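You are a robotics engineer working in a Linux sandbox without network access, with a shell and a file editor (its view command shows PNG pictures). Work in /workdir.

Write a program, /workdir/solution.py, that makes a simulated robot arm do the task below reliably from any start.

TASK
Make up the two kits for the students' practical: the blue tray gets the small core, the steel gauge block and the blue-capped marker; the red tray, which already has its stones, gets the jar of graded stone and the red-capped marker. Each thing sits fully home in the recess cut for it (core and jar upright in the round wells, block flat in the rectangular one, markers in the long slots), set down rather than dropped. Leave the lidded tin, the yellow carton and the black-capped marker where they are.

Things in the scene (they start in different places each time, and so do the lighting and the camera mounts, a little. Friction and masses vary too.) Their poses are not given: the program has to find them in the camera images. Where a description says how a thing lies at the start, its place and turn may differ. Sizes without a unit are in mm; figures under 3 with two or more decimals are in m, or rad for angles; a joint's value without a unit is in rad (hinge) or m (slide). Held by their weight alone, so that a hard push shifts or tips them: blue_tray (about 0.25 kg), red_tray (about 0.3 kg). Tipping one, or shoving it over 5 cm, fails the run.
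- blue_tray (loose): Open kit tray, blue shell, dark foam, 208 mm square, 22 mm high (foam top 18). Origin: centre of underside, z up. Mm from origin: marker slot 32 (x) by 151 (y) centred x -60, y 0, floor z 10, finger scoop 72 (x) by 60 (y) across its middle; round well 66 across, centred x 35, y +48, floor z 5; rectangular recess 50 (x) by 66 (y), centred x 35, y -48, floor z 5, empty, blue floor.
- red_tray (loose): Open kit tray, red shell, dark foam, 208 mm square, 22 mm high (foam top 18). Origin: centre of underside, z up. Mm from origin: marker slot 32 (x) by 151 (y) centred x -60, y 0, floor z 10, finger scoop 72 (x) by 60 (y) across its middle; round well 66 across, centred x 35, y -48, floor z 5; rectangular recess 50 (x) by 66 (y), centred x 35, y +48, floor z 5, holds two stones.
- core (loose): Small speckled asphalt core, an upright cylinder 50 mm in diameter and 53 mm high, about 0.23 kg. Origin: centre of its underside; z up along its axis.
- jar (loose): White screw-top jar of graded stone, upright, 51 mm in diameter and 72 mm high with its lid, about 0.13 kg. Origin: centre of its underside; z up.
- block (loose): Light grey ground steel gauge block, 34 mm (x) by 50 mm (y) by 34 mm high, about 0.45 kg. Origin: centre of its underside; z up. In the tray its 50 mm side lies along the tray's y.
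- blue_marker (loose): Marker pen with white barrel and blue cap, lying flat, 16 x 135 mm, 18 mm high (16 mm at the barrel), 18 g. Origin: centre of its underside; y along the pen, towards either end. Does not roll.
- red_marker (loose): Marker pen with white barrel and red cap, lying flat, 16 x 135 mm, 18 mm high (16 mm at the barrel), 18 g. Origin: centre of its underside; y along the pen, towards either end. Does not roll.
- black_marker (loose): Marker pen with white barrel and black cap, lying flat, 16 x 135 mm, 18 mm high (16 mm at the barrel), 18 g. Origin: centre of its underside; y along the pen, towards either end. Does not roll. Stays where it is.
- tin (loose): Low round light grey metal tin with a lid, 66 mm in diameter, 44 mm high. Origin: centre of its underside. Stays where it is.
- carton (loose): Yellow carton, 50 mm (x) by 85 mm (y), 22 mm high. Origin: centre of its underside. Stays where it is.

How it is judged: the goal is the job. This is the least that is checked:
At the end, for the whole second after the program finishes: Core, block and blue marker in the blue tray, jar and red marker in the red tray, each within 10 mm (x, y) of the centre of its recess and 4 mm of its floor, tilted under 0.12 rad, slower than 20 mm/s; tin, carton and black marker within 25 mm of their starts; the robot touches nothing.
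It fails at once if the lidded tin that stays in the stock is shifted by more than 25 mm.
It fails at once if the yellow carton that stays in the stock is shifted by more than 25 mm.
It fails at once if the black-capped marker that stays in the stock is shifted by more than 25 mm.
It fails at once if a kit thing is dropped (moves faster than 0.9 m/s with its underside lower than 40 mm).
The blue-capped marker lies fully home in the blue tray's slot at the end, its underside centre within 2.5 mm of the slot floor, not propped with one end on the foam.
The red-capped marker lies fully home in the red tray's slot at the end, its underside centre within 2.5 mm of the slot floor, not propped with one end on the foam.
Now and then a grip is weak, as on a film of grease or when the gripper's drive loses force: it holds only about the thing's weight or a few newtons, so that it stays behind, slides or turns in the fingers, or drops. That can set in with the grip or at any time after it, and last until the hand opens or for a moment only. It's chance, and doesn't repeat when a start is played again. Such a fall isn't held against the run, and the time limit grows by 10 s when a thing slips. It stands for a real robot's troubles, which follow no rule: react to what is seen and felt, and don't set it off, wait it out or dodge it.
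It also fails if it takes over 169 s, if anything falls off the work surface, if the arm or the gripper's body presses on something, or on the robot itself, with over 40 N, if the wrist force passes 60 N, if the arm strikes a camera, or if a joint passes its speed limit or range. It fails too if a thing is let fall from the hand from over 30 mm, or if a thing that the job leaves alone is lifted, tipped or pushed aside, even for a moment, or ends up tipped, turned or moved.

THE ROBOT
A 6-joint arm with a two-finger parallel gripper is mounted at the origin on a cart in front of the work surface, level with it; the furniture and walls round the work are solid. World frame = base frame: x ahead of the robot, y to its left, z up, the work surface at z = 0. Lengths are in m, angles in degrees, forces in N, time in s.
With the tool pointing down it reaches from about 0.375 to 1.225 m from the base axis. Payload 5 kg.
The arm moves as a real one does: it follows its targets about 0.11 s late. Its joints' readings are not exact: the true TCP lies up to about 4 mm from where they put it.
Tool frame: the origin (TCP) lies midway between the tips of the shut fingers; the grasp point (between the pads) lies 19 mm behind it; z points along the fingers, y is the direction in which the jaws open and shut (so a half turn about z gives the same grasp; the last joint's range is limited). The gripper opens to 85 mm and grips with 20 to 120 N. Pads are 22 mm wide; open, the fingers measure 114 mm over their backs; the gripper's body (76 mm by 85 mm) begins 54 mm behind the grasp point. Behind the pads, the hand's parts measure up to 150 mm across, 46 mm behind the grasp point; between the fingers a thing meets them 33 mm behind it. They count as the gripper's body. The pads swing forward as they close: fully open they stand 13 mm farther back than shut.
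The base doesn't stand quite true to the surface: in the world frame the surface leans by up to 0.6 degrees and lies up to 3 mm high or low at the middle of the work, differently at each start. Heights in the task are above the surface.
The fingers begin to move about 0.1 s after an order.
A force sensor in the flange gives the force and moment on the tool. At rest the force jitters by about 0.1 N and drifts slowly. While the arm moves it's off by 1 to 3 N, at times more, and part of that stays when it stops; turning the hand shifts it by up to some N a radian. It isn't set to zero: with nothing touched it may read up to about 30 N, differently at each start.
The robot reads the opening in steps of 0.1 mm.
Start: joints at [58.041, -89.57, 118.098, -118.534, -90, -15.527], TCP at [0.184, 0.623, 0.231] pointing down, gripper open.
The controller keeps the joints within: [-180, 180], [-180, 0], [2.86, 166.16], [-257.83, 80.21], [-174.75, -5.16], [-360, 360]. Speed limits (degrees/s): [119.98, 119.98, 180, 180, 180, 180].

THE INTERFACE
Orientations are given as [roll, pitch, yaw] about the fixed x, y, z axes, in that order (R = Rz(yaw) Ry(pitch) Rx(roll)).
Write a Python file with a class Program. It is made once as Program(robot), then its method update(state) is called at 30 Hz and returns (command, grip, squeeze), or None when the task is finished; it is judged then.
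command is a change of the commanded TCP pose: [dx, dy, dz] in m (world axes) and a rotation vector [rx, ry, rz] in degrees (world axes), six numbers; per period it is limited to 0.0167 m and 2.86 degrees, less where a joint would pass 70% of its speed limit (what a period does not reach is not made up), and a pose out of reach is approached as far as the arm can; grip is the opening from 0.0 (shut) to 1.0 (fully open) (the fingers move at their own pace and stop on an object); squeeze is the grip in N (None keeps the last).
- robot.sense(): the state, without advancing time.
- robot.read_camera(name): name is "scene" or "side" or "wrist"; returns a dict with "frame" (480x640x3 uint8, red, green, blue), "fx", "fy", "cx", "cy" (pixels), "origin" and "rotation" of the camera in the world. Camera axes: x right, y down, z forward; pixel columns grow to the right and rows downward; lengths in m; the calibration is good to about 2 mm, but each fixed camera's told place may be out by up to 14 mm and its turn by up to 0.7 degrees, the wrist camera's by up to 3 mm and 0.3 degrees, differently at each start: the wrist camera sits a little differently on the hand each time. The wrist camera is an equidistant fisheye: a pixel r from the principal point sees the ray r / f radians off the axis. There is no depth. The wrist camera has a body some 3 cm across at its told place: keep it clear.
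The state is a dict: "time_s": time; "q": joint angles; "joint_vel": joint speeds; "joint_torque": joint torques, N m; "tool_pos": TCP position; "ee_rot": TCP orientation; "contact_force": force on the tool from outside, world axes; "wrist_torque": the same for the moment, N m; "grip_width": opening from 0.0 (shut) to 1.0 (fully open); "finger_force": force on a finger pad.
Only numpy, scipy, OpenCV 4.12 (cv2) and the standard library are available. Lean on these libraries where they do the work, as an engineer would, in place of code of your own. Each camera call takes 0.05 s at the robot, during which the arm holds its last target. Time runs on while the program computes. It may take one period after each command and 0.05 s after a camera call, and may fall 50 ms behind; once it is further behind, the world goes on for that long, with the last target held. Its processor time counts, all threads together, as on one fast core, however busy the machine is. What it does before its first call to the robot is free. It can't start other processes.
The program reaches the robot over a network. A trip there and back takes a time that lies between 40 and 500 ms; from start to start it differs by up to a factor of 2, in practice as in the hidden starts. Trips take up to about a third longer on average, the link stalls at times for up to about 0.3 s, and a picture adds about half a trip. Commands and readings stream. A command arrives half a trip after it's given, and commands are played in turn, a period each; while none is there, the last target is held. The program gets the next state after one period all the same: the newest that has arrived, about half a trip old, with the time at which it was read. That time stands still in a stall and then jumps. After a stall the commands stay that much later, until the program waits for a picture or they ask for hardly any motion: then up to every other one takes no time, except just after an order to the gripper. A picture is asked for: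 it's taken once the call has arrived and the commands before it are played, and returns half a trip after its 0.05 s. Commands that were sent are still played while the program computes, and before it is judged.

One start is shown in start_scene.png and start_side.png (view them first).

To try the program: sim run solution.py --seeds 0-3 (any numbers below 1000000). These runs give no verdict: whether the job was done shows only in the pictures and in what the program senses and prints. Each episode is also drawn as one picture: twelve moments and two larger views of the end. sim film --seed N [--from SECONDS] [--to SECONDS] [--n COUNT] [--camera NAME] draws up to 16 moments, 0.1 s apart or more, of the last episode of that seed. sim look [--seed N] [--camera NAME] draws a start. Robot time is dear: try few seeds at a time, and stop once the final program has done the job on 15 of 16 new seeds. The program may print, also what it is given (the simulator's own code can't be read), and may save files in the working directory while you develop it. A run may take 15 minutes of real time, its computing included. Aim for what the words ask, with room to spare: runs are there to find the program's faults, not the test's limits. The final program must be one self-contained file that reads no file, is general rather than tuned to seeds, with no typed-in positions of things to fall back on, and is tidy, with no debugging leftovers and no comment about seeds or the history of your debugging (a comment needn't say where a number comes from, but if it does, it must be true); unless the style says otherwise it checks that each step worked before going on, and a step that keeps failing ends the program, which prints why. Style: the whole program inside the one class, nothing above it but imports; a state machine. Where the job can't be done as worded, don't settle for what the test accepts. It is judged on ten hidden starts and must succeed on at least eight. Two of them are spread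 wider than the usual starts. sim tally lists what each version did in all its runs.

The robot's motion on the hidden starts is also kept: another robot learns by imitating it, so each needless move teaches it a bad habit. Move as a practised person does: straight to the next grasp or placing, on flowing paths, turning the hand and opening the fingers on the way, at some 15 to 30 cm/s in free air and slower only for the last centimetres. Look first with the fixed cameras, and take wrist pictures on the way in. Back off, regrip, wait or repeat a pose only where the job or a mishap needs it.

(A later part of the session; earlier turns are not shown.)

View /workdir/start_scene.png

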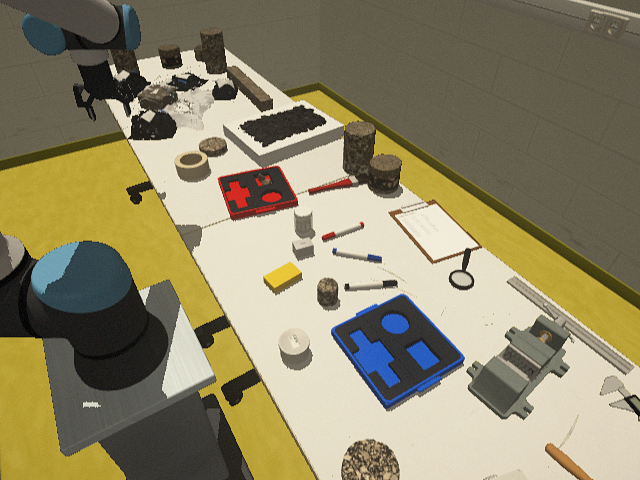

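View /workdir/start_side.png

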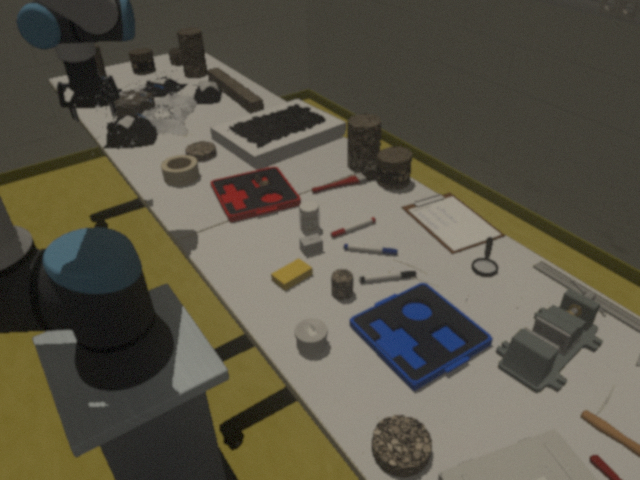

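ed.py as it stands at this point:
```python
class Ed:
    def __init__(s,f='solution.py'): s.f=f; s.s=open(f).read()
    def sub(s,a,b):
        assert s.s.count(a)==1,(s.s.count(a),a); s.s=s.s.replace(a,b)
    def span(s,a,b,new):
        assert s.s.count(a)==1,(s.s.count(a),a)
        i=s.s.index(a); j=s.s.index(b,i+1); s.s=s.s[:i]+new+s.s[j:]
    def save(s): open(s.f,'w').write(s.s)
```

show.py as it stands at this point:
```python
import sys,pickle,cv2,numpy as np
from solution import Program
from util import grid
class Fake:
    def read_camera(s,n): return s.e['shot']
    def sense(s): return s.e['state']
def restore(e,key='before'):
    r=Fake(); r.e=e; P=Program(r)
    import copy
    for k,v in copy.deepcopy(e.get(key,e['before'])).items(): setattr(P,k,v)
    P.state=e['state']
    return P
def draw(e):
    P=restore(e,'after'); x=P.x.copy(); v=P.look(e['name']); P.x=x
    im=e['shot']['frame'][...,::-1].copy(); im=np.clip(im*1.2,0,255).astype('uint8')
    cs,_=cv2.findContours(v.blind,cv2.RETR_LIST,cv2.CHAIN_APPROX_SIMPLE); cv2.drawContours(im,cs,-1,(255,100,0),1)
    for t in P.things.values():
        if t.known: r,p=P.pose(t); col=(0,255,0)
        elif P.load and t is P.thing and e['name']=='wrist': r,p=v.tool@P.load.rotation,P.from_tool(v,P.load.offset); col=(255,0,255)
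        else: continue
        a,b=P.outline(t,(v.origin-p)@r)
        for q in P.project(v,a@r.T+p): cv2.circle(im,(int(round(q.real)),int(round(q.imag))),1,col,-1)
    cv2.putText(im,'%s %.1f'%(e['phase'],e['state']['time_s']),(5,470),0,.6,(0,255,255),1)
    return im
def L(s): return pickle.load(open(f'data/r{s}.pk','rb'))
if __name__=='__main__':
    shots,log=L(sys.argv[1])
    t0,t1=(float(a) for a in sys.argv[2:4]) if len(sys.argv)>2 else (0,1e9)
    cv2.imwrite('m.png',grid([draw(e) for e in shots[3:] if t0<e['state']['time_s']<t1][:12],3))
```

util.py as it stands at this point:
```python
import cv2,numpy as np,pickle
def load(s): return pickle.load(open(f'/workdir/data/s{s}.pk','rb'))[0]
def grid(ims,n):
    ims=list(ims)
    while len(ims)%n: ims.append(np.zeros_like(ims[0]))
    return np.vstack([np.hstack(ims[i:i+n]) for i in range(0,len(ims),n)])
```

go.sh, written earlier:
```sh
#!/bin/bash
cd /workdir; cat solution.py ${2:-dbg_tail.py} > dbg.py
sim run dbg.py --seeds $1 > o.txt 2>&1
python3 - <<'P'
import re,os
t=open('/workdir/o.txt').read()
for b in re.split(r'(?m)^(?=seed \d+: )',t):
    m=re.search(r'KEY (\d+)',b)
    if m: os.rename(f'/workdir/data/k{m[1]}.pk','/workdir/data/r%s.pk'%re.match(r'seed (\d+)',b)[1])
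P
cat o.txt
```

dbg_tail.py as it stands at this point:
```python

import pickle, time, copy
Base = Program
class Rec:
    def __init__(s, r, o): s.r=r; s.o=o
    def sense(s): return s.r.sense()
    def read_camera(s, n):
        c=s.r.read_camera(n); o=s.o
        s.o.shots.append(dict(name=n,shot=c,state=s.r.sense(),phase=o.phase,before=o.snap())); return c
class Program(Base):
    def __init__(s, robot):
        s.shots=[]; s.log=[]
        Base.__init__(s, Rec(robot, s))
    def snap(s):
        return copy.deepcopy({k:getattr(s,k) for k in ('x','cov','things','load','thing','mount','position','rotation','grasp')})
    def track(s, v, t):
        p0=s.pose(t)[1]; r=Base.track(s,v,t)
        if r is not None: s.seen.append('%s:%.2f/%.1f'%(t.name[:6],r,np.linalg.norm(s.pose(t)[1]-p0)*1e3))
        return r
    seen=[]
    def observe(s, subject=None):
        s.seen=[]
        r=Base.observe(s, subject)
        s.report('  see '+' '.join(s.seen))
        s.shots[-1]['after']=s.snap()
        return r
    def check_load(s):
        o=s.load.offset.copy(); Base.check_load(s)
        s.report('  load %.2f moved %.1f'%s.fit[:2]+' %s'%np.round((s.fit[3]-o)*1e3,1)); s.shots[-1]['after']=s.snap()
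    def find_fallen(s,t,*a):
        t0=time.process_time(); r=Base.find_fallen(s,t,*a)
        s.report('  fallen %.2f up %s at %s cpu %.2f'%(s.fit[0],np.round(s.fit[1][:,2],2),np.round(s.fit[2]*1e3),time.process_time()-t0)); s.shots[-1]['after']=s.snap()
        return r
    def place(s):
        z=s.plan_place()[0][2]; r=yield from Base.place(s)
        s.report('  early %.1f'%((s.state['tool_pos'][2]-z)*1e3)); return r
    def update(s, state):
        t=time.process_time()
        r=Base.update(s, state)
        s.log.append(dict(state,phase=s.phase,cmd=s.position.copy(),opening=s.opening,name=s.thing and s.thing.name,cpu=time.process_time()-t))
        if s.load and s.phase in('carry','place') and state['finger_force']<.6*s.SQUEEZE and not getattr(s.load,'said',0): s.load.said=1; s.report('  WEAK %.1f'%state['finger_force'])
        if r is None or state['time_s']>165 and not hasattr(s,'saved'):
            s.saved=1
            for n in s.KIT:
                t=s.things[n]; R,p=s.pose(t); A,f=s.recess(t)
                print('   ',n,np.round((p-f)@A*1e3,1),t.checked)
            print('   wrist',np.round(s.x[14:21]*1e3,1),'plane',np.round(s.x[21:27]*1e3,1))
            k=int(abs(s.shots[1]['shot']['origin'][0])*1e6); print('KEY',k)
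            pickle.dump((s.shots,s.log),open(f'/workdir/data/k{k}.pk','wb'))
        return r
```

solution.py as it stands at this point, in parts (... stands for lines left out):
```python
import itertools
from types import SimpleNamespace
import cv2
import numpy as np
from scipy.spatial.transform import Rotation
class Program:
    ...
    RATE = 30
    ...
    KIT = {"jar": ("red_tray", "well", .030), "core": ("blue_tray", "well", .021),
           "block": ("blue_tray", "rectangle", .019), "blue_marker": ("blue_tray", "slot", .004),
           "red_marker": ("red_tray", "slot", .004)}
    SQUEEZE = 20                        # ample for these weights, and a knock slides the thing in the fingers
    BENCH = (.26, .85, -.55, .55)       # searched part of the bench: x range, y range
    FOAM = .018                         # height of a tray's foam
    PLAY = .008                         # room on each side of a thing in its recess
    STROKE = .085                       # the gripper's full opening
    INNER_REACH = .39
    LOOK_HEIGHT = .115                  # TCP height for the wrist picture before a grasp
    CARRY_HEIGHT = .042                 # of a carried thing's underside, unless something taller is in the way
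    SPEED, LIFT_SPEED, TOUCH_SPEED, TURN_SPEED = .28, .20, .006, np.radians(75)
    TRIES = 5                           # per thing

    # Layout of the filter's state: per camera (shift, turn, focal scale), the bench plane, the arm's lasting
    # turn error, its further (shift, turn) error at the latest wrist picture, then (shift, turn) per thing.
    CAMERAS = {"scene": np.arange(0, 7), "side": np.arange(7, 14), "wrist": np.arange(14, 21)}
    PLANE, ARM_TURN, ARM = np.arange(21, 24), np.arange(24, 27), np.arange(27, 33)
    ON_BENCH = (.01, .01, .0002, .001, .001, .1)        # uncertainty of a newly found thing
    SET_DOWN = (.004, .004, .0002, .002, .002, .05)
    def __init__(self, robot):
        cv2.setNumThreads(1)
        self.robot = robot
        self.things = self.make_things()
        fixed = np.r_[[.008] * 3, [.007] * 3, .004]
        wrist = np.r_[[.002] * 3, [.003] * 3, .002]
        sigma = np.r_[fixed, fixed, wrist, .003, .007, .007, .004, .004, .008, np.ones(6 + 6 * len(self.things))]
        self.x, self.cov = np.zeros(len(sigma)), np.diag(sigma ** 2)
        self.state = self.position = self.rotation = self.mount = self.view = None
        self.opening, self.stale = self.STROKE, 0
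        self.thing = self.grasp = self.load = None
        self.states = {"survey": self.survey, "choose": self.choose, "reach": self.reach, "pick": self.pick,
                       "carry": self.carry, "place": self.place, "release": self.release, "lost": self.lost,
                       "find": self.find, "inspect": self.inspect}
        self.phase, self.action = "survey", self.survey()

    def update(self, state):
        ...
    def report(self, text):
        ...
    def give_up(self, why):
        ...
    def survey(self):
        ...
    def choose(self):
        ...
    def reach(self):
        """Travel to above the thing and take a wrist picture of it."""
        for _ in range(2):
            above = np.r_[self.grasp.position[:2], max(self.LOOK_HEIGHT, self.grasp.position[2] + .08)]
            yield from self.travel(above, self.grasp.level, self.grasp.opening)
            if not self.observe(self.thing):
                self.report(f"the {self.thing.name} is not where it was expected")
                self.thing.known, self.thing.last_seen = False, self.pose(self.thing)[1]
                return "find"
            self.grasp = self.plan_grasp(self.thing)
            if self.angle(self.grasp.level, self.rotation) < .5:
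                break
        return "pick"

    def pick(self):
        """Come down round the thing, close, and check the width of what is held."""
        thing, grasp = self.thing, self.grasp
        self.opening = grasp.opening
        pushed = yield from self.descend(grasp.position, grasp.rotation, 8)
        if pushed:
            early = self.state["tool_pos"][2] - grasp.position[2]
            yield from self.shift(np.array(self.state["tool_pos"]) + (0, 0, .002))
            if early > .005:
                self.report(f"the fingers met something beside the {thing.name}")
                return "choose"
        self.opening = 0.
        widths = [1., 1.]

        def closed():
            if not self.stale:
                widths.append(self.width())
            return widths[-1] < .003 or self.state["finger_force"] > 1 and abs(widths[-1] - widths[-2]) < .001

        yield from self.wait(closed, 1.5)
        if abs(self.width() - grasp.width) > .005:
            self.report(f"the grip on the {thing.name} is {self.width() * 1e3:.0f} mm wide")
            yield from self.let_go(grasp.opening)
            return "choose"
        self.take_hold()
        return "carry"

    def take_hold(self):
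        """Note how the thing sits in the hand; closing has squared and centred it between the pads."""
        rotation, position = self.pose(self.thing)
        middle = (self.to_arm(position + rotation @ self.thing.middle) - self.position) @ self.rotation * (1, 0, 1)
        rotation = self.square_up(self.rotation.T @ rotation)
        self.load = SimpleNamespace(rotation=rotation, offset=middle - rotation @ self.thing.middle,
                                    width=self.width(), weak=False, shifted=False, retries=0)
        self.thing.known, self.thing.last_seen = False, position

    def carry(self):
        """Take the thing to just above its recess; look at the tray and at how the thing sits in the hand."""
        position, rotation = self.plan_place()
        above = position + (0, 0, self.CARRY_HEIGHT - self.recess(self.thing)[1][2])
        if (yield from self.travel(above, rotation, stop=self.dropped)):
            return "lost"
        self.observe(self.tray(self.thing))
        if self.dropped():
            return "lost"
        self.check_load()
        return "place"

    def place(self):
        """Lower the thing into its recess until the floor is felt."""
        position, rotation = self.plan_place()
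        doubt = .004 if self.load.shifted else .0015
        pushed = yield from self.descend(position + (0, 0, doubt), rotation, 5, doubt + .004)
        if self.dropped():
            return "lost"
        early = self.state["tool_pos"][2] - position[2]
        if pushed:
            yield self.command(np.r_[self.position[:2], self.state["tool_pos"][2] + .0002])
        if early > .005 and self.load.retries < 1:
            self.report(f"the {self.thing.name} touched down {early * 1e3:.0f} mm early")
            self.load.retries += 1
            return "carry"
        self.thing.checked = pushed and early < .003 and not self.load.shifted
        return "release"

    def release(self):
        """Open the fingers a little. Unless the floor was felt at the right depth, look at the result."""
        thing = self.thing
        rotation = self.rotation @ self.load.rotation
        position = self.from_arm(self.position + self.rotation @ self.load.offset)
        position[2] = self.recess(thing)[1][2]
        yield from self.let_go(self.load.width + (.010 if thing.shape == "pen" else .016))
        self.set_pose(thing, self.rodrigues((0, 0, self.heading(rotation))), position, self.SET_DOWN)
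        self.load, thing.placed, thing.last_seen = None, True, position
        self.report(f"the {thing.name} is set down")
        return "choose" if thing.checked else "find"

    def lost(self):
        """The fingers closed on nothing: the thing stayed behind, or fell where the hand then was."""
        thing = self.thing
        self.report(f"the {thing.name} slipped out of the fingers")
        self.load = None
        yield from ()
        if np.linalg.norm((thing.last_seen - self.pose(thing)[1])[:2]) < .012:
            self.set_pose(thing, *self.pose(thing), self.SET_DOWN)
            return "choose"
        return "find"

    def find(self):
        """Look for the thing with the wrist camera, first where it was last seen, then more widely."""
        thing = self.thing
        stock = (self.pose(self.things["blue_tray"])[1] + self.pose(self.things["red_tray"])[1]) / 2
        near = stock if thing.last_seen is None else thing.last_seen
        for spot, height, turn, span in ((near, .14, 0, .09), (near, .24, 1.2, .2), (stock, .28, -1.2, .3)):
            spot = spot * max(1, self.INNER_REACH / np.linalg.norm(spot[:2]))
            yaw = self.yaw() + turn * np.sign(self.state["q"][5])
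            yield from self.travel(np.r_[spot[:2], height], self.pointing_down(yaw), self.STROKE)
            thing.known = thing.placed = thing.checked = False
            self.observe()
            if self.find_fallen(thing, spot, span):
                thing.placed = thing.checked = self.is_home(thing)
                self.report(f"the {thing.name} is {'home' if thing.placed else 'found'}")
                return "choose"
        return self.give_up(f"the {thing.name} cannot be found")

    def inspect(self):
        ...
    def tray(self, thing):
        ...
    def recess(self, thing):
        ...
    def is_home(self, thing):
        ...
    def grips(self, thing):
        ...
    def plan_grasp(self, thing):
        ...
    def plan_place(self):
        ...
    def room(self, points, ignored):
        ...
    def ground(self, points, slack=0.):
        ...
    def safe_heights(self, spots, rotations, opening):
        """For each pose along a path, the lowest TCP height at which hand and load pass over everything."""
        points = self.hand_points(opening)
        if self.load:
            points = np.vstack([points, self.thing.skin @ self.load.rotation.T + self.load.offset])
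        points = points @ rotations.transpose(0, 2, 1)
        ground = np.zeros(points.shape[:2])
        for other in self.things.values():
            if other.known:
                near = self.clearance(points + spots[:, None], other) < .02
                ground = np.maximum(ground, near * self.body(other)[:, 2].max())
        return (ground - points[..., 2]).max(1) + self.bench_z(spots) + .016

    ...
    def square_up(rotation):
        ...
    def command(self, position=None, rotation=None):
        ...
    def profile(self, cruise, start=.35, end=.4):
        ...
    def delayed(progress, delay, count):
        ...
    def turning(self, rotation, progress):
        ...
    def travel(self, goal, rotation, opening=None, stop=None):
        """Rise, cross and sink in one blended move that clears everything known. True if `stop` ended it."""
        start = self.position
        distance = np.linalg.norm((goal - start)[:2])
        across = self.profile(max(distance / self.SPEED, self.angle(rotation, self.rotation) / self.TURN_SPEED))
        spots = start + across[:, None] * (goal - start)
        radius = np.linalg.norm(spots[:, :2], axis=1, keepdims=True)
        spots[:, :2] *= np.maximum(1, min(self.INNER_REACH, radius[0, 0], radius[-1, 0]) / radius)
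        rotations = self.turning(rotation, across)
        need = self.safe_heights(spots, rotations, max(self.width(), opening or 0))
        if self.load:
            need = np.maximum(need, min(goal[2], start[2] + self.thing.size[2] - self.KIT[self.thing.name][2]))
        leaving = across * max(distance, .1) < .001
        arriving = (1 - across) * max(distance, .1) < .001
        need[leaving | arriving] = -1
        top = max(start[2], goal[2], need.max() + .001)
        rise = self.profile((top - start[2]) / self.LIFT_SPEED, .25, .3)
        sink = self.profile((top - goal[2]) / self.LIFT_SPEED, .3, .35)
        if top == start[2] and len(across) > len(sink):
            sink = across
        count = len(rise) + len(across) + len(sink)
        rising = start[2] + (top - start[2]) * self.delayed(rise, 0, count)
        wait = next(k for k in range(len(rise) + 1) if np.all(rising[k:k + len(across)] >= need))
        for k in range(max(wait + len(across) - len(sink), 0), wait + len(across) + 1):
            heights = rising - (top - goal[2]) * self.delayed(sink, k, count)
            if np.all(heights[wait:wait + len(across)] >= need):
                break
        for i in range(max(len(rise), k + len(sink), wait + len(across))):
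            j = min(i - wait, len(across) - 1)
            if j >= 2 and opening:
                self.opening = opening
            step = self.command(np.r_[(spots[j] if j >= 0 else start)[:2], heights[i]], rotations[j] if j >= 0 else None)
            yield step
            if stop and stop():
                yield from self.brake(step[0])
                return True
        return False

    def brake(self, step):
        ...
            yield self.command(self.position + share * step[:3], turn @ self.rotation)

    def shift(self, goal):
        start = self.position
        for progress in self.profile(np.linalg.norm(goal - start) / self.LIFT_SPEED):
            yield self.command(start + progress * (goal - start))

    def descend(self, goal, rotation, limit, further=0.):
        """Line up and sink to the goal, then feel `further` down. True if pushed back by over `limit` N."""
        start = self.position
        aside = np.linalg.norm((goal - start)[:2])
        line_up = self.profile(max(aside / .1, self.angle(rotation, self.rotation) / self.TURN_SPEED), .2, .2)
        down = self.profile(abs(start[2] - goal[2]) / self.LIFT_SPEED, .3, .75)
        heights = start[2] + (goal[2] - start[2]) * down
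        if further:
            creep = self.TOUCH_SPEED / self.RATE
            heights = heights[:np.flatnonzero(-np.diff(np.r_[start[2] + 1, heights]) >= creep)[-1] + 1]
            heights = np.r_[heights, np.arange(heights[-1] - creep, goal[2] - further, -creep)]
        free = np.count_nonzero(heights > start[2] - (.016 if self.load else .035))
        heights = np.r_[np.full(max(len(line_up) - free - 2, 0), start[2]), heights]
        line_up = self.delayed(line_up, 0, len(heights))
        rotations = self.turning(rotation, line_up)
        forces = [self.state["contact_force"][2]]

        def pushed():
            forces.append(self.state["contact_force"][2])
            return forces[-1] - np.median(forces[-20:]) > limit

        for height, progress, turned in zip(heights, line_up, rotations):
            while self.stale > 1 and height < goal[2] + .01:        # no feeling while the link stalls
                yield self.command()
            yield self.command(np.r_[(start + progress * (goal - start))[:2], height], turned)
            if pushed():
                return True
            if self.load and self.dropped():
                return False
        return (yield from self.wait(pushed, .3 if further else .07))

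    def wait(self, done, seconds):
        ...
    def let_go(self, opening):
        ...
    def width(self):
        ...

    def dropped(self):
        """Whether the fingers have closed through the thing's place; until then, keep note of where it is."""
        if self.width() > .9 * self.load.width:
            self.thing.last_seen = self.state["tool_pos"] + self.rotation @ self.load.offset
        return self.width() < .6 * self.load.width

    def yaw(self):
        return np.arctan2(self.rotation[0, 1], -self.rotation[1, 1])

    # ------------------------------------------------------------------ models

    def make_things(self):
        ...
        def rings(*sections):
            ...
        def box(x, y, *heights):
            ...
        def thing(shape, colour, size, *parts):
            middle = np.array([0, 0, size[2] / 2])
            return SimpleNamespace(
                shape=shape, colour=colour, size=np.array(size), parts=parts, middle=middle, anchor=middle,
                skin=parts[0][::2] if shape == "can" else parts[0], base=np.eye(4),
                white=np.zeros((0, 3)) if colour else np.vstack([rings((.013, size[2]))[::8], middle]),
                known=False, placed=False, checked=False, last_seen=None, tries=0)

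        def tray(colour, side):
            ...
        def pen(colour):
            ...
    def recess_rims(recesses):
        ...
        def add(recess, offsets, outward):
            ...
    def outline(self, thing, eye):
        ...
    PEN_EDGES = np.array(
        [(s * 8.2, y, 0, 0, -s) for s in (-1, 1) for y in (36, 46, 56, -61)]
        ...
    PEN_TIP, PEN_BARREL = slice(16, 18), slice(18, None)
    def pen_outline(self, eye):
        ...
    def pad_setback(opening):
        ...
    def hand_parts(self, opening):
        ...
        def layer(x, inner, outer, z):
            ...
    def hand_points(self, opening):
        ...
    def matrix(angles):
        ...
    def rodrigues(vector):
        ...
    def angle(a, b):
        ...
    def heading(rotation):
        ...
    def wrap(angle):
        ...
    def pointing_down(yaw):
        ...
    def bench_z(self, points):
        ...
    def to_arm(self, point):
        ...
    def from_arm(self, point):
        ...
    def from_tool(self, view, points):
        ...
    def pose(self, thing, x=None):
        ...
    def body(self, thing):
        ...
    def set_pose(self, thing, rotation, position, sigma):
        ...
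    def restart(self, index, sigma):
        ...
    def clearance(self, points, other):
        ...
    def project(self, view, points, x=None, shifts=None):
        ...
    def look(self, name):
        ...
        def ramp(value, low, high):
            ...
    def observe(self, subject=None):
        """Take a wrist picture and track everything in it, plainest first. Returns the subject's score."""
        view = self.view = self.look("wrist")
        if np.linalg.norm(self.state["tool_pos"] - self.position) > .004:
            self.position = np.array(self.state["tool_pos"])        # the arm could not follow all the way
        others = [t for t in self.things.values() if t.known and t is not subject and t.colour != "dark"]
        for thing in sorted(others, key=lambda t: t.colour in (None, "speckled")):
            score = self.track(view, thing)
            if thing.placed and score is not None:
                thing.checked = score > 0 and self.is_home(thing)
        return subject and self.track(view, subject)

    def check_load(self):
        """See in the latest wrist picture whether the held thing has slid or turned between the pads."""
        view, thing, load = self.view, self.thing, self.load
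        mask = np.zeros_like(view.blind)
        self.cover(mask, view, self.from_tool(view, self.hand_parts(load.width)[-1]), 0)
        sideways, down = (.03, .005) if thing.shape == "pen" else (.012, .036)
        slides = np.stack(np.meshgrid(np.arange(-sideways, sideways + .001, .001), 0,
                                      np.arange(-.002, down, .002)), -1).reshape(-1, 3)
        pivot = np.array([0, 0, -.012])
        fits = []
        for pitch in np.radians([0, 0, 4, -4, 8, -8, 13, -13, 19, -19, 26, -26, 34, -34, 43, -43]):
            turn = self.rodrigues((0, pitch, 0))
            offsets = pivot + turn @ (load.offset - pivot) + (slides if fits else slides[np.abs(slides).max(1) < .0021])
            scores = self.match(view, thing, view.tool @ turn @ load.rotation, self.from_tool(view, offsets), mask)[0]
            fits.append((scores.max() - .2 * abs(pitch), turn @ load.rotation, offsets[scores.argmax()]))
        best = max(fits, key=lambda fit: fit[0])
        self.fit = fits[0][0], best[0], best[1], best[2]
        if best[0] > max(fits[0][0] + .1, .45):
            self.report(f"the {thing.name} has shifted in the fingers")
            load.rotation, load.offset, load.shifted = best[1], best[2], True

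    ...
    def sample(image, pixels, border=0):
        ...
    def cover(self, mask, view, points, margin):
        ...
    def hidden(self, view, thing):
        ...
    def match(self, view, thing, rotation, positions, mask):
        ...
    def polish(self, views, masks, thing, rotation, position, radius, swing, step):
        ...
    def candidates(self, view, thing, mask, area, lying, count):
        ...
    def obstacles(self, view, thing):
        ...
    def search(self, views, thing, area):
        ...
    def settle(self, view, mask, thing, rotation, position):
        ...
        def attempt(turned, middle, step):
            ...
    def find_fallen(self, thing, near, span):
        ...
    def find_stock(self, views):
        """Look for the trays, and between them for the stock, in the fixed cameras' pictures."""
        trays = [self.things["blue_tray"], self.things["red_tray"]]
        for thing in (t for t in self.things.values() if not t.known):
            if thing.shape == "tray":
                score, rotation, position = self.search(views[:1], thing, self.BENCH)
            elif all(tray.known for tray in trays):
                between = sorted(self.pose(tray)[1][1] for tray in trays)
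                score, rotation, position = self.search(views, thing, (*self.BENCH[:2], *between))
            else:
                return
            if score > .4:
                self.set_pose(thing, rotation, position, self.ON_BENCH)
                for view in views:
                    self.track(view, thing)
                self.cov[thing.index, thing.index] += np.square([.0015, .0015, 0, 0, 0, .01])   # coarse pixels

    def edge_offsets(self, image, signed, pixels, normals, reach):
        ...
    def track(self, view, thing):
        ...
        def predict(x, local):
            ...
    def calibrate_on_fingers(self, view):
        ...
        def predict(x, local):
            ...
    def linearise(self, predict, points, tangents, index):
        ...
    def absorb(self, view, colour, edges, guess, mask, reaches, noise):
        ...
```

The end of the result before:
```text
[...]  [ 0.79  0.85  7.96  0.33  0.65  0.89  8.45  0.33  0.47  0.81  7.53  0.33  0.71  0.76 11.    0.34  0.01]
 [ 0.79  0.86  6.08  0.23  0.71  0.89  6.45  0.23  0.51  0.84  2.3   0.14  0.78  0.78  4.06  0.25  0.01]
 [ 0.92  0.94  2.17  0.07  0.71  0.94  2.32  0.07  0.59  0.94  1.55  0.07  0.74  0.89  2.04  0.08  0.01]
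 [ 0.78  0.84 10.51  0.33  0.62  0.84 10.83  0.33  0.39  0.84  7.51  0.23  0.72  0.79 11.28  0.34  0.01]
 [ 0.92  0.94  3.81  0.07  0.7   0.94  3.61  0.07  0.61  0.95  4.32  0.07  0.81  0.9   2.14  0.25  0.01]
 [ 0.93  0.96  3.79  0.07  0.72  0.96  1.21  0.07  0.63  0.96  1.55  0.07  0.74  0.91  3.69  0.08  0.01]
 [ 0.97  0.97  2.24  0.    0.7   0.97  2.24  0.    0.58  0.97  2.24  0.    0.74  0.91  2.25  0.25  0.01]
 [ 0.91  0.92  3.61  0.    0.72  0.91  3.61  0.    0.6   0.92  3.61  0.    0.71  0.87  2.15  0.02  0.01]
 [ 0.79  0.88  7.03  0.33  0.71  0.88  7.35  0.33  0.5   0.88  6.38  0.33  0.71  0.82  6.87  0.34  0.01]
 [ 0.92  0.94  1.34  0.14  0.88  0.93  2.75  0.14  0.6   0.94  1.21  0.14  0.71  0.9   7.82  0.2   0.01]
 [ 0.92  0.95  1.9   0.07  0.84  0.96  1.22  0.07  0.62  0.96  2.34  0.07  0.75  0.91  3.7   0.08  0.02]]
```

```bash
cd /workdir; python3 - <<'E'
from ed import Ed
e=Ed()
e.span("        sideways, down =","        pivot =",'''        sideways, down = (.03, .003) if thing.shape == "pen" else (.003, .036)
        slides = np.stack(np.meshgrid(np.arange(-sideways, sideways + .001, .001), 0,
                                      np.arange(-.002, down, .001)), -1).reshape(-1, 3)
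''')
e.sub("max(fits[0][0] + .1, .45)","max(fits[0][0] + .15, .5)")
e.sub("load.rotation, load.offset, load.shifted = best[1], best[2], True","load.rotation, load.offset, load.suspect = best[1], best[2], True")
e.sub("weak=False, shifted=False, retries=0","weak=False, suspect=False, retries=0")
e.sub('''"carry": self.carry, "place": self.place, "release": self.release, "lost": self.lost,
                       "find": self.find, "inspect": self.inspect}''','''"carry": self.carry, "place": self.place, "release": self.release, "steady": self.steady,
                       "lost": self.lost, "find": self.find, "inspect": self.inspect}''')
e.sub("    SPEED, LIFT_SPEED, TOUCH_SPEED, TURN_SPEED = .28, .20, .006, np.radians(75)\n","""    SPEED, LIFT_SPEED, TURN_SPEED = .28, .20, np.radians(75)
    FEEL_SPEED, TOUCH_SPEED = .012, .007    # where contact is possible, and where it is expected
""")
e.sub('''            if not self.observe(self.thing):
''','''            if (self.observe(self.thing) or 0) < (.6 if self.thing.unsettled else .4):
''')
e.sub("last_seen=None, tries=0","unsettled=False, last_seen=None, tries=0")
e.sub("        pushed = yield from self.descend(grasp.position, grasp.rotation, 8)\n        if pushed:\n","        if (yield from self.descend(grasp.position, grasp.rotation)):\n")
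e.span("    def carry(self):","    def release(",'''    def carry(self):
        """Take the thing to just above its recess; look at the tray and at how the thing sits in the hand."""
        position, rotation = self.plan_place()
        above = position + (0, 0, self.CARRY_HEIGHT - self.recess(self.thing)[1][2])
        if (yield from self.travel(above, rotation, stop=lambda: self.dropped() or self.weakened())):
            return "steady"
        for higher in (.05, .10, None):
            if self.observe(self.tray(self.thing)) or self.dropped():
                break
            if not higher:
                return self.give_up(f"the {self.tray(self.thing).name} is not where it was")
            yield from self.shift(above + (0, 0, higher))
        if self.dropped():
            return "lost"
        self.check_load()
        return "place"

    def steady(self):
        """The grip has weakened. Just off the bench, put the thing back for a new grip; else go on with care."""
        thing, grasp = self.thing, self.grasp
        if self.dropped() or (yield from self.wait(self.dropped, .35)):
            return "lost"
        self.report(f"the grip on the {thing.name} has weakened")
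        if np.linalg.norm((self.position - grasp.position)[:2]) > .05:
            self.observe()
            self.check_load()
            return "carry"
        yield from self.descend(grasp.position, grasp.rotation, self.overlap())
        if self.dropped():
            return "lost"
        yield from self.let_go(grasp.opening)
        self.load, thing.unsettled = None, True
        self.set_pose(thing, *self.pose(thing), self.SET_DOWN)
        return "choose"

    def place(self):
        """Lower the thing into its recess until the floor is felt."""
        position, rotation = self.plan_place()
        self.weakened()
        pushed = yield from self.descend(position, rotation, self.overlap() if self.load.suspect else .0055)
        if self.dropped():
            return "lost"
        early = self.position[2] - position[2]
        if early > .0065 and not self.load.retries:
            self.report(f"the {self.thing.name} touched down {early * 1e3:.0f} mm early")
            self.load.retries, self.load.suspect = 1, True
            return "carry"
        self.weakened()
        self.thing.checked = pushed and early < .0035 and not self.load.suspect
        return "release"

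''')
e.sub('''        self.load = None
        yield from ()''','''        self.load, thing.unsettled = None, True
        yield from ()''')
e.sub('''                thing.placed = thing.checked = self.is_home(thing)
''','''                thing.placed = thing.checked = self.is_home(thing)
                thing.unsettled = False
''')
e.span("    def descend(","    def wait(",'''    def descend(self, goal, rotation, doubt=0.):
        """Line up and sink to the goal; with `doubt`, feel for contact from that far above it to a little below.

        On contact the hand stops there, and the result is True.
        """
        start = self.position
        aside = np.linalg.norm((goal - start)[:2])
        line_up = self.profile(max(aside / .1, self.angle(rotation, self.rotation) / self.TURN_SPEED), .2, .2)
        drop = max(start[2] - goal[2] - doubt, 0)
        heights = list(start[2] - drop * self.profile(drop / self.LIFT_SPEED, .3, .6))
        if doubt:
            while len(heights) > 1 and heights[-2] - heights[-1] < self.FEEL_SPEED / self.RATE:
                heights.pop()
            while heights[-1] > goal[2] - .004:
                speed = self.FEEL_SPEED if heights[-1] > goal[2] + .001 else self.TOUCH_SPEED
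                heights.append(heights[-1] - speed / self.RATE)
        clear = np.count_nonzero(np.array(heights) > start[2] - (.016 if self.load else .030))
        heights = [start[2]] * (len(line_up) - clear - 2) + heights
        line_up = self.delayed(line_up, 0, len(heights))
        forces = [self.state["contact_force"][2]]

        def stopped():
            forces.append(self.state["contact_force"][2])
            return forces[-1] - np.median(forces[-20:]) > self.TOUCH_FORCE

        for height, progress, turned in zip(heights, line_up, self.turning(rotation, line_up)):
            while doubt and self.stale > 1 and height < goal[2] + doubt:    # no feeling while the link stalls
                yield self.command()
            yield self.command(np.r_[(start + progress * (goal - start))[:2], height], turned)
            if self.load and self.dropped():
                return False
            if stopped():
                break
        else:
            if not (doubt and (yield from self.wait(stopped, .3))):
                return False
        yield self.command(np.r_[self.position[:2], self.state["tool_pos"][2] + .0004])
        return True

''')
e.sub("    TRIES = 5 ","    TOUCH_FORCE = 7\n    TRIES = 5 ")
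e.sub('''            early = self.state["tool_pos"][2] - grasp.position[2]
            yield from self.shift(np.array(self.state["tool_pos"]) + (0, 0, .002))
''','''            early = self.position[2] - grasp.position[2]
            yield from self.shift(self.position + (0, 0, .002))
''')
e.sub('''    def yaw(self):''','''    def weakened(self):
        """True once, when the pads' force has first fallen off."""
        if self.load.weak or self.state["finger_force"] > self.SQUEEZE / 2:
            return False
        self.load.weak = self.load.suspect = True
        return True

    def overlap(self):
        """How far the held thing can slide down before it leaves the pads."""
        return self.thing.size[2] - self.KIT[self.thing.name][2]

    def yaw(self):''')
e.sub("start[2] + self.thing.size[2] - self.KIT[self.thing.name][2]","start[2] + self.overlap()")
e.sub("+ self.bench_z(spots) + .016","+ self.bench_z(spots) + (.026 if self.load and self.load.suspect else .016)")
e.sub(''' and t is not subject and t.colour != "dark"]''',''' and t is not subject]''')
e.sub('''(None, "speckled")):''','''(None, "speckled", "dark")):''')
e.sub('''between = sorted(self.pose(tray)[1][1] for tray in trays)''','''between = np.sort([self.pose(tray)[1][1] for tray in trays]) + (-.05, .05)''')
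e.sub('''        if np.linalg.norm(self.state["tool_pos"] - self.position) > .004:
''','''        if np.linalg.norm(view.tcp - self.position) > .010:
''')
e.save()
e=Ed('dbg_tail.py')
e.sub("""'  load %.2f moved %.1f'%s.fit[:2]+' %s'%np.round((s.fit[3]-o)*1e3,1)""","""'  load %.2f best %.2f'%s.fit[:2]+' %s'%np.round((s.fit[3]-o)*1e3,1)""")
e.sub("s.state['tool_pos'][2]-z","s.position[2]-z")
e.save()
E
cat > t3.py <<'E'
from show import *
from util import load
import time
for s in range(16):
    D=load(s); r=Fake(); P=Program(r); P.mount=(P.matrix([-17.4,0,89.96]),np.array([.07746,.0043,-.14324]))
    def at(k): r.e=dict(shot=D[k][1],state=D[k][2]); P.position=D[k][3]; return P.look(D[k][0])
    sc={}; S=P.search
    def search(v,t,a): f=S(v,t,a); sc[t.name]=[f[0]]; return f
    P.search=search
    t=time.process_time(); P.find_stock([at(0),at(1)]); t=time.process_time()-t
    for k in (2,3):
        v=at(k)
        for th in sorted(P.things.values(),key=lambda t:t.colour in(None,'dark','speckled')):
            if th.known: sc[th.name].append(P.track(v,th))
    print(s,'%.2fs'%t,' '.join('%s %.2f:%s'%(k[:6],v[0],'%.1f'%max(x for x in v[1:] if x is not None) if any(x is not None for x in v[1:]) else '---') for k,v in sc.items()))
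E
export OMP_NUM_THREADS=1 OPENBLAS_NUM_THREADS=1; python3 t3.py; ./go.sh 9,12-18 | grep -v " see "
```

```text
0 0.73s blue_t 0.68:0.9 red_tr 0.77:0.9 carton 0.76:0.9 core 0.96:0.9 jar 0.83:0.7 blue_m 0.80:1.0 red_ma 0.81:0.9 tin 0.73:--- block 0.78:0.9 black_ 0.92:1.0
1 0.67s blue_t 0.81:0.8 red_tr 0.75:0.9 carton 0.95:--- core 0.97:0.5 jar 0.69:0.9 blue_m 0.85:0.9 red_ma 0.81:0.9 tin 0.66:0.9 block 0.66:0.9 black_ 0.87:1.0
2 1.23s blue_t 0.85:1.0 red_tr 0.69:0.9 carton 0.85:0.9 core 0.92:0.9 jar 0.54:1.0 blue_m 0.89:1.0 red_ma 0.91:1.0 tin 0.66:0.9 block 0.66:0.9 black_ 0.82:1.0
3 0.73s blue_t 0.80:1.0 red_tr 0.78:0.9 carton 0.89:0.8 core 0.98:0.8 jar 0.86:0.6 blue_m 0.68:0.9 red_ma 0.79:1.0 tin 0.76:0.9 block 0.77:0.8 black_ 0.86:1.0
4 0.86s blue_t 0.87:0.8 red_tr 0.79:0.9 carton 0.82:0.9 core 0.90:0.7 jar 0.53:0.8 blue_m 0.61:0.9 red_ma 0.78:1.0 tin 0.61:--- block 0.66:0.8 black_ 0.59:0.9
5 0.69s blue_t 0.90:1.0 red_tr 0.71:0.9 carton 0.92:--- core 0.83:0.7 jar 0.50:0.9 blue_m 0.63:1.0 red_ma 0.81:1.0 tin 0.59:0.9 block 0.65:0.9 black_ 0.88:1.0
6 0.69s blue_t 0.79:0.9 red_tr 0.73:0.9 carton 0.93:1.0 core 0.94:0.7 jar 0.60:0.8 blue_m 0.57:1.0 red_ma 0.69:1.0 tin 0.61:0.8 block 0.64:0.9 black_ 0.87:1.0
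7 0.68s blue_t 0.81:1.1 red_tr 0.68:0.9 carton 0.80:0.9 core 0.94:0.8 jar 0.71:0.8 blue_m 0.59:1.0 red_ma 0.69:1.0 tin 0.67:--- block 0.67:0.9 black_ 0.82:1.0
8 0.78s blue_t 0.87:1.0 red_tr 0.76:0.9 carton 0.82:1.0 core 0.90:0.5 jar 0.81:0.8 blue_m 0.65:1.0 red_ma 0.68:1.0 tin 0.59:0.8 block 0.65:0.9 black_ 0.84:1.0
9 0.72s blue_t 0.79:0.9 red_tr 0.77:0.8 carton 0.70:0.8 core 0.88:0.5 jar 0.61:0.8 blue_m 0.62:0.9 red_ma 0.73:1.0 tin 0.62:0.8 block 0.65:--- black_ 0.77:1.0
10 0.68s blue_t 0.80:1.0 red_tr 0.73:0.9 carton 0.69:--- core 0.81:0.8 jar 0.65:0.8 blue_m 0.61:1.0 red_ma 0.65:1.0 tin 0.63:0.9 block 0.76:0.9 black_ 0.76:1.0
11 0.98s blue_t 0.83:0.9 red_tr 0.85:1.0 carton 0.86:0.9 core 0.84:0.9 jar 0.69:0.9 blue_m 0.74:1.0 red_ma 0.84:1.0 tin 0.60:0.9 block 0.65:0.9 black_ 0.75:1.0
12 0.77s blue_t 0.67:1.0 red_tr 0.79:0.9 carton 0.89:0.9 core 0.92:0.9 jar 0.83:0.7 blue_m 0.67:1.0 red_ma 0.71:1.0 tin 0.72:--- block 0.78:0.9 black_ 0.75:1.0
13 1.14s blue_t 0.81:1.0 red_tr 0.73:0.9 carton 0.95:--- core 0.97:0.5 jar 0.86:0.8 blue_m 0.86:1.0 red_ma 0.84:1.0 tin 0.74:0.9 block 0.80:0.9 black_ 0.86:1.0
14 0.78s blue_t 0.83:0.9 red_tr 0.78:0.9 carton 0.91:0.7 core 0.92:0.4 jar 0.56:0.8 blue_m 0.65:1.0 red_ma 0.74:1.0 tin 0.70:0.8 block 0.75:0.9 black_ 0.73:1.0
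15 0.74s blue_t 0.74:0.9 red_tr 0.77:0.9 carton 0.93:0.8 core 0.80:0.7 jar 0.60:0.8 blue_m 0.66:1.0 red_ma 0.74:0.9 tin 0.54:0.9 block 0.51:0.8 black_ 0.84:0.9
seed 9: ran (43.18 s, 1.18 s of it while the program computed)
  peaks (forces smoothed over 0.04 s; joint_speed as a share of its limit): {'wrist_N': 37.07, 'joint_speed': 0.4}
  printed:
       8.1 s    load 0.65 best 0.65 [0. 0. 2.]
       9.5 s    early -1.0
       9.8 s  the jar is set down
      15.4 s    load 0.28 best 0.32 [-4.6  0.  -0.8]
      16.7 s    early -0.2
      17.0 s  the core is set down
      22.9 s    load 0.80 best 0.91 [-3.  0. 11.]
      23.6 s    early 5.5
      23.9 s  the block is set down
      25.0 s    fallen 0.88 up [0. 0. 1.] at [572. 269.   5.] cpu 0.04
      25.0 s  the block is home
      31.3 s    load 0.79 best 0.85 [2.2 0.  1.8]
      32.6 s    early -0.5
      32.8 s  the blue_marker is set down
      39.1 s    load 0.91 best 0.91 [-1.  0. -0.]
      40.4 s    early -0.3
      40.7 s  the red_marker is set down
      41.8 s  both kits are made up
        jar [ 1.2  1.1 -0. ] True
        core [ 2.1 -1.3 -0.2] True
        block [ 0.5  0.6 -0.1] True
        blue_marker [ 0.2  0.1 -0. ] True
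        red_marker [-0.5 -0.5 -0. ] True
       wrist [-1.1 -0.6  1.6 -1.5 -0.5  0.8  0.1] plane [-0.7 -5.9 -3.1  4.3  0.2 -8.3]
    KEY 77919
seed 12: ran (46.36 s, 1.12 s of it while the program computed)
  peaks (forces smoothed over 0.04 s; joint_speed as a share of its limit): {'wrist_N': 29.98, 'joint_speed': 0.37}
  printed:
       7.9 s    load 0.68 best 0.70 [1. 0. 0.]
       9.1 s    early 0.8
       9.4 s  the jar is set down
      15.3 s    load 0.37 best 0.39 [-3.1  0.   0.9]
      17.2 s    early -4.2
      17.5 s  the core is set down
      18.6 s    fallen 0.72 up [-0. -0.  1.] at [482. 441.   5.] cpu 0.07
      18.6 s  the core is home
      24.4 s    load 0.95 best 0.95 [-3.  0.  6.]
      25.6 s    early 0.5
      25.9 s  the block is set down
      29.8 s    WEAK 6.9
      30.0 s  the blue_marker slipped out of the fingers
      34.8 s    load 0.79 best 0.85 [7.2 0.  1.1]
      36.3 s    early -1.2
      36.5 s  the blue_marker is set down
      42.3 s    load 0.92 best 0.92 [ 1.  0. -2.]
      43.6 s    early -0.7
      43.9 s  the red_marker is set down
      45.0 s  both kits are made up
        jar [ 1.   0.6 -0. ] True
        core [-0.3 -0.8  0.2] True
        block [ 0.4 -0.2  0.1] True
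        blue_marker [ 0. -0. -0.] True
        red_marker [ 1.8 -0.4  0. ] True
       wrist [ 0.4  0.2  2.9  0.3 -0.4  0.8  0.6] plane [ 1.7  1.7 -4.5  1.6  0.8 -8.3]
    KEY 90082
seed 13: ran (39.53 s, 0.87 s of it while the program computed)
  peaks (forces smoothed over 0.04 s; joint_speed as a share of its limit): {'wrist_N': 39.33, 'joint_speed': 0.56}
  printed:
       6.7 s    load 0.70 best 0.70 [1. 0. 2.]
       8.0 s    early 0.7
       8.3 s  the jar is set down
      13.8 s    load 0.39 best 0.47 [-3.6  0.  -0.8]
      15.1 s    early 0.2
      15.4 s  the core is set down
      20.3 s    load 0.92 best 0.92 [-1.  0.  2.]
      21.7 s    early -0.4
      22.0 s  the block is set down
      27.4 s    load 0.79 best 0.87 [7.6 0.  1.6]
      28.8 s    early 0.0
      29.1 s  the blue_marker is set down
      35.1 s    load 0.91 best 0.92 [ 2.2  0.  -2.2]
      36.6 s    early -0.9
      36.9 s  the red_marker is set down
      38.1 s  both kits are made up
        jar [-0.6 -0.3  0.1] True
        core [ 0.9 -0.2 -0.1] True
        block [ 0.4  0.7 -0. ] True
        blue_marker [-0.   0.5 -0. ] True
        red_marker [ 0.7  0.6 -0. ] True
       wrist [-1.4 -0.6  2.4 -1.  -1.3  0.7 -0.2] plane [ 0.  -5.1  3.8  2.6  1.4 -7.8]
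    KEY 86143
seed 14: ran (41.28 s, 1.25 s of it while the program computed)
  peaks (forces smoothed over 0.04 s; joint_speed as a share of its limit): {'wrist_N': 36.11, 'joint_speed': 0.37}
  printed:
       7.3 s    load 0.72 best 0.72 [-1.  0.  3.]
       8.8 s    early -1.6
       9.1 s  the jar is set down
      14.2 s    load 0.36 best 0.46 [-3.6  0.   0.2]
      15.3 s    early 1.2
      15.5 s  the core is set down
      20.8 s    load 0.89 best 0.89 [-1.  0.  1.]
      22.1 s    early 0.1
      22.4 s  the block is set down
      29.4 s    load 0.92 best 0.92 [ 1.2  0.  -0.2]
      30.8 s    early -0.9
      31.0 s  the blue_marker is set down
      37.0 s    load 0.79 best 0.87 [7.6 0.  0.6]
      38.5 s    early -1.5
      38.8 s  the red_marker is set down
      39.8 s  both kits are made up
        jar [ 0.6 -0.2  0.1] True
        core [-0.  -0.8  0. ] True
        block [0.5 0.3 0. ] True
        blue_marker [ 0.1 -0.  -0. ] True
        red_marker [ 0.2  0.1 -0. ] True
       wrist [-0.4 -1.7  0.9  0.5 -1.7  0.4 -1. ] plane [ 0.6 -1.3 -2.9  2.7  1.8 -7. ]
    KEY 80258
seed 15: ran (40.51 s, 0.72 s of it while the program computed)
  peaks (forces smoothed over 0.04 s; joint_speed as a share of its limit): {'wrist_N': 33.38, 'joint_speed': 0.28}
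  printed:
       7.6 s    load 0.68 best 0.69 [0. 0. 3.]
       8.9 s    early 0.1
       9.2 s  the jar is set down
      14.8 s    load 0.40 best 0.40 [-2.  0.  5.]
      16.0 s    early 0.8
      16.3 s  the core is set down
      21.3 s    load 0.87 best 0.87 [-1.  0.  2.]
      22.5 s    early 0.1
      22.8 s  the block is set down
      28.6 s    load 0.79 best 0.85 [3.1 0.  2. ]
      29.9 s    early -0.3
      30.2 s  the blue_marker is set down
      36.2 s    load 0.92 best 0.95 [ 4.1  0.  -1. ]
      37.7 s    early -0.7
      37.9 s  the red_marker is set down
      39.0 s  both kits are made up
        jar [ 0.8 -0.3 -0. ] True
        core [-0.  -0.2  0.1] True
        block [ 0.4 -0.2  0. ] True
        blue_marker [ 0.1  0.  -0. ] True
        red_marker [-0.5  0.7 -0. ] True
       wrist [ 2.8 -0.2  2.1  1.1 -0.8  0.2 -0.1] plane [-2.1 -2.3  6.9  3.1  1.5 -8.4]
    KEY 58047
seed 16: ran (43.74 s, 1.57 s of it while the program computed)
  peaks (forces smoothed over 0.04 s; joint_speed as a share of its limit): {'wrist_N': 26.39, 'joint_speed': 0.41}
  printed:
       8.4 s    load 0.71 best 0.72 [1. 0. 2.]
       9.8 s    early -1.1
      10.1 s  the jar is set down
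      11.7 s  the core is not where it was expected
      12.2 s    fallen 0.33 up [ 0.64 -0.77  0.  ] at [589. 114.  24.] cpu 0.18
      13.8 s    fallen 0.66 up [0. 0. 1.] at [615.  95.   0.] cpu 0.31
      13.8 s  the core is found
      18.7 s    load 0.44 best 0.44 [1. 0. 1.]
      20.0 s    early -0.2
      20.2 s  the core is set down
      25.6 s    load 0.93 best 0.94 [-3.  0.  4.]
      26.8 s    early 0.4
      27.1 s  the block is set down
      32.5 s    load 0.92 best 0.94 [ 1.1  0.  -0. ]
      34.0 s    early -0.7
      34.2 s  the blue_marker is set down
      39.6 s    load 0.78 best 0.83 [7.6 0.  1.6]
      41.0 s    early -1.2
      41.3 s  the red_marker is set down
      42.3 s  both kits are made up
        jar [ 0.8 -0.1  0. ] True
        core [-1.1 -0.   0.2] True
        block [ 0.9 -0.4  0.1] True
        blue_marker [ 0.1 -0.  -0. ] True
        red_marker [ 0.4  0.5 -0. ] True
       wrist [ 0.8 -1.9  2.   1.3 -1.6  0.4 -0.2] plane [ 2.6 -2.6 -2.9  3.1  0.3 -8.3]
    KEY 80960
seed 17: ran (39.41 s, 0.8 s of it while the program computed)
  peaks (forces smoothed over 0.04 s; joint_speed as a share of its limit): {'wrist_N': 27.64, 'joint_speed': 0.26}
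  printed:
       7.5 s    load 0.68 best 0.68 [-1.  0.  2.]
       9.0 s    early -0.6
       9.2 s  the jar is set down
      14.7 s    load 0.46 best 0.46 [2. 0. 0.]
      16.0 s    early -0.0
      16.2 s  the core is set down
      21.4 s    load 0.92 best 0.93 [-3.  0.  6.]
      22.7 s    early 0.2
      23.0 s  the block is set down
      27.9 s    load 0.91 best 0.91 [ 0.  0. -1.]
      29.3 s    early -1.1
      29.5 s  the blue_marker is set down
      35.4 s    load 0.92 best 0.92 [-1.  0.  0.]
      36.7 s    early -0.6
      37.0 s  the red_marker is set down
      38.0 s  both kits are made up
        jar [ 1.6  0.6 -0. ] True
        core [-0.2 -0.3 -0.1] True
        block [ 0.5  0.7 -0. ] True
        blue_marker [0.1 0.  0. ] True
        red_marker [-0.1 -0.4 -0. ] True
       wrist [ 0.8  0.6  2.8 -0.7 -2.2 -0.3  0.3] plane [ 1.2 -0.2  6.7  3.3  2.3 -7.1]
    KEY 91029
seed 18: ran (43.97 s, 1.18 s of it while the program computed)
  peaks (forces smoothed over 0.04 s; joint_speed as a share of its limit): {'wrist_N': 47.26, 'joint_speed': 0.3}
  printed:
       7.0 s    load 0.71 best 0.71 [0. 0. 0.]
       8.6 s    early -1.7
       8.9 s  the jar is set down
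      13.9 s    load 0.58 best 0.58 [-1.  0.  2.]
      15.1 s    early 0.5
      15.4 s  the core is set down
      20.7 s    load 0.86 best 0.91 [ 0.1  0.  10.9]
      21.5 s  the block touched down 7 mm early
      21.5 s    early 6.9
      22.3 s    load 0.87 best 0.90 [ 0.1  0.  10.9]
      23.7 s    early 6.7
      24.0 s  the block is set down
      25.0 s    fallen 0.93 up [0. 0. 1.] at [ 488. -298.    5.] cpu 0.05
      25.0 s  the block is home
      31.2 s    load 0.78 best 0.90 [3.6 0.  1.6]
      32.7 s    early -1.8
      33.0 s  the blue_marker is set down
      37.2 s    WEAK 8.4
      37.7 s  the grip on the red_marker has weakened
      37.9 s    load 0.83 best 0.90 [4.6 0.  1.6]
      39.4 s    load 0.79 best 0.91 [4.6 0.  1.6]
      40.8 s    early 2.8
      41.1 s  the red_marker is set down
      42.2 s    fallen 0.75 up [ 0. -0.  1.] at [369. 352.  10.] cpu 0.07
      42.2 s  the red_marker is home
      42.6 s  both kits are made up
        jar [ 0.8  0.  -0. ] True
        core [ 1.3 -0.9 -0.1] True
        block [ 0.1 -0.1 -0.1] True
        blue_marker [ 0.1  0.  -0. ] True
        red_marker [ 2.9  0.7 -0.1] True
       wrist [-0.1 -2.2  2.1  0.9 -2.   0.4  1. ] plane [ 1.8  1.1  2.2  4.4  3.2 -6.2]
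    KEY 81181
seed 9 drawn, picture: /workdir/pics/film_39_9.png
seed 12 drawn, picture: /workdir/pics/film_39_12.png
seed 13 drawn, picture: /workdir/pics/film_39_13.png
seed 14 drawn, picture: /workdir/pics/film_39_14.png
seed 15 drawn, picture: /workdir/pics/film_39_15.png
seed 16 drawn, picture: /workdir/pics/film_39_16.png
seed 17 drawn, picture: /workdir/pics/film_39_17.png
seed 18 drawn, picture: /workdir/pics/film_39_18.png
8 run
```

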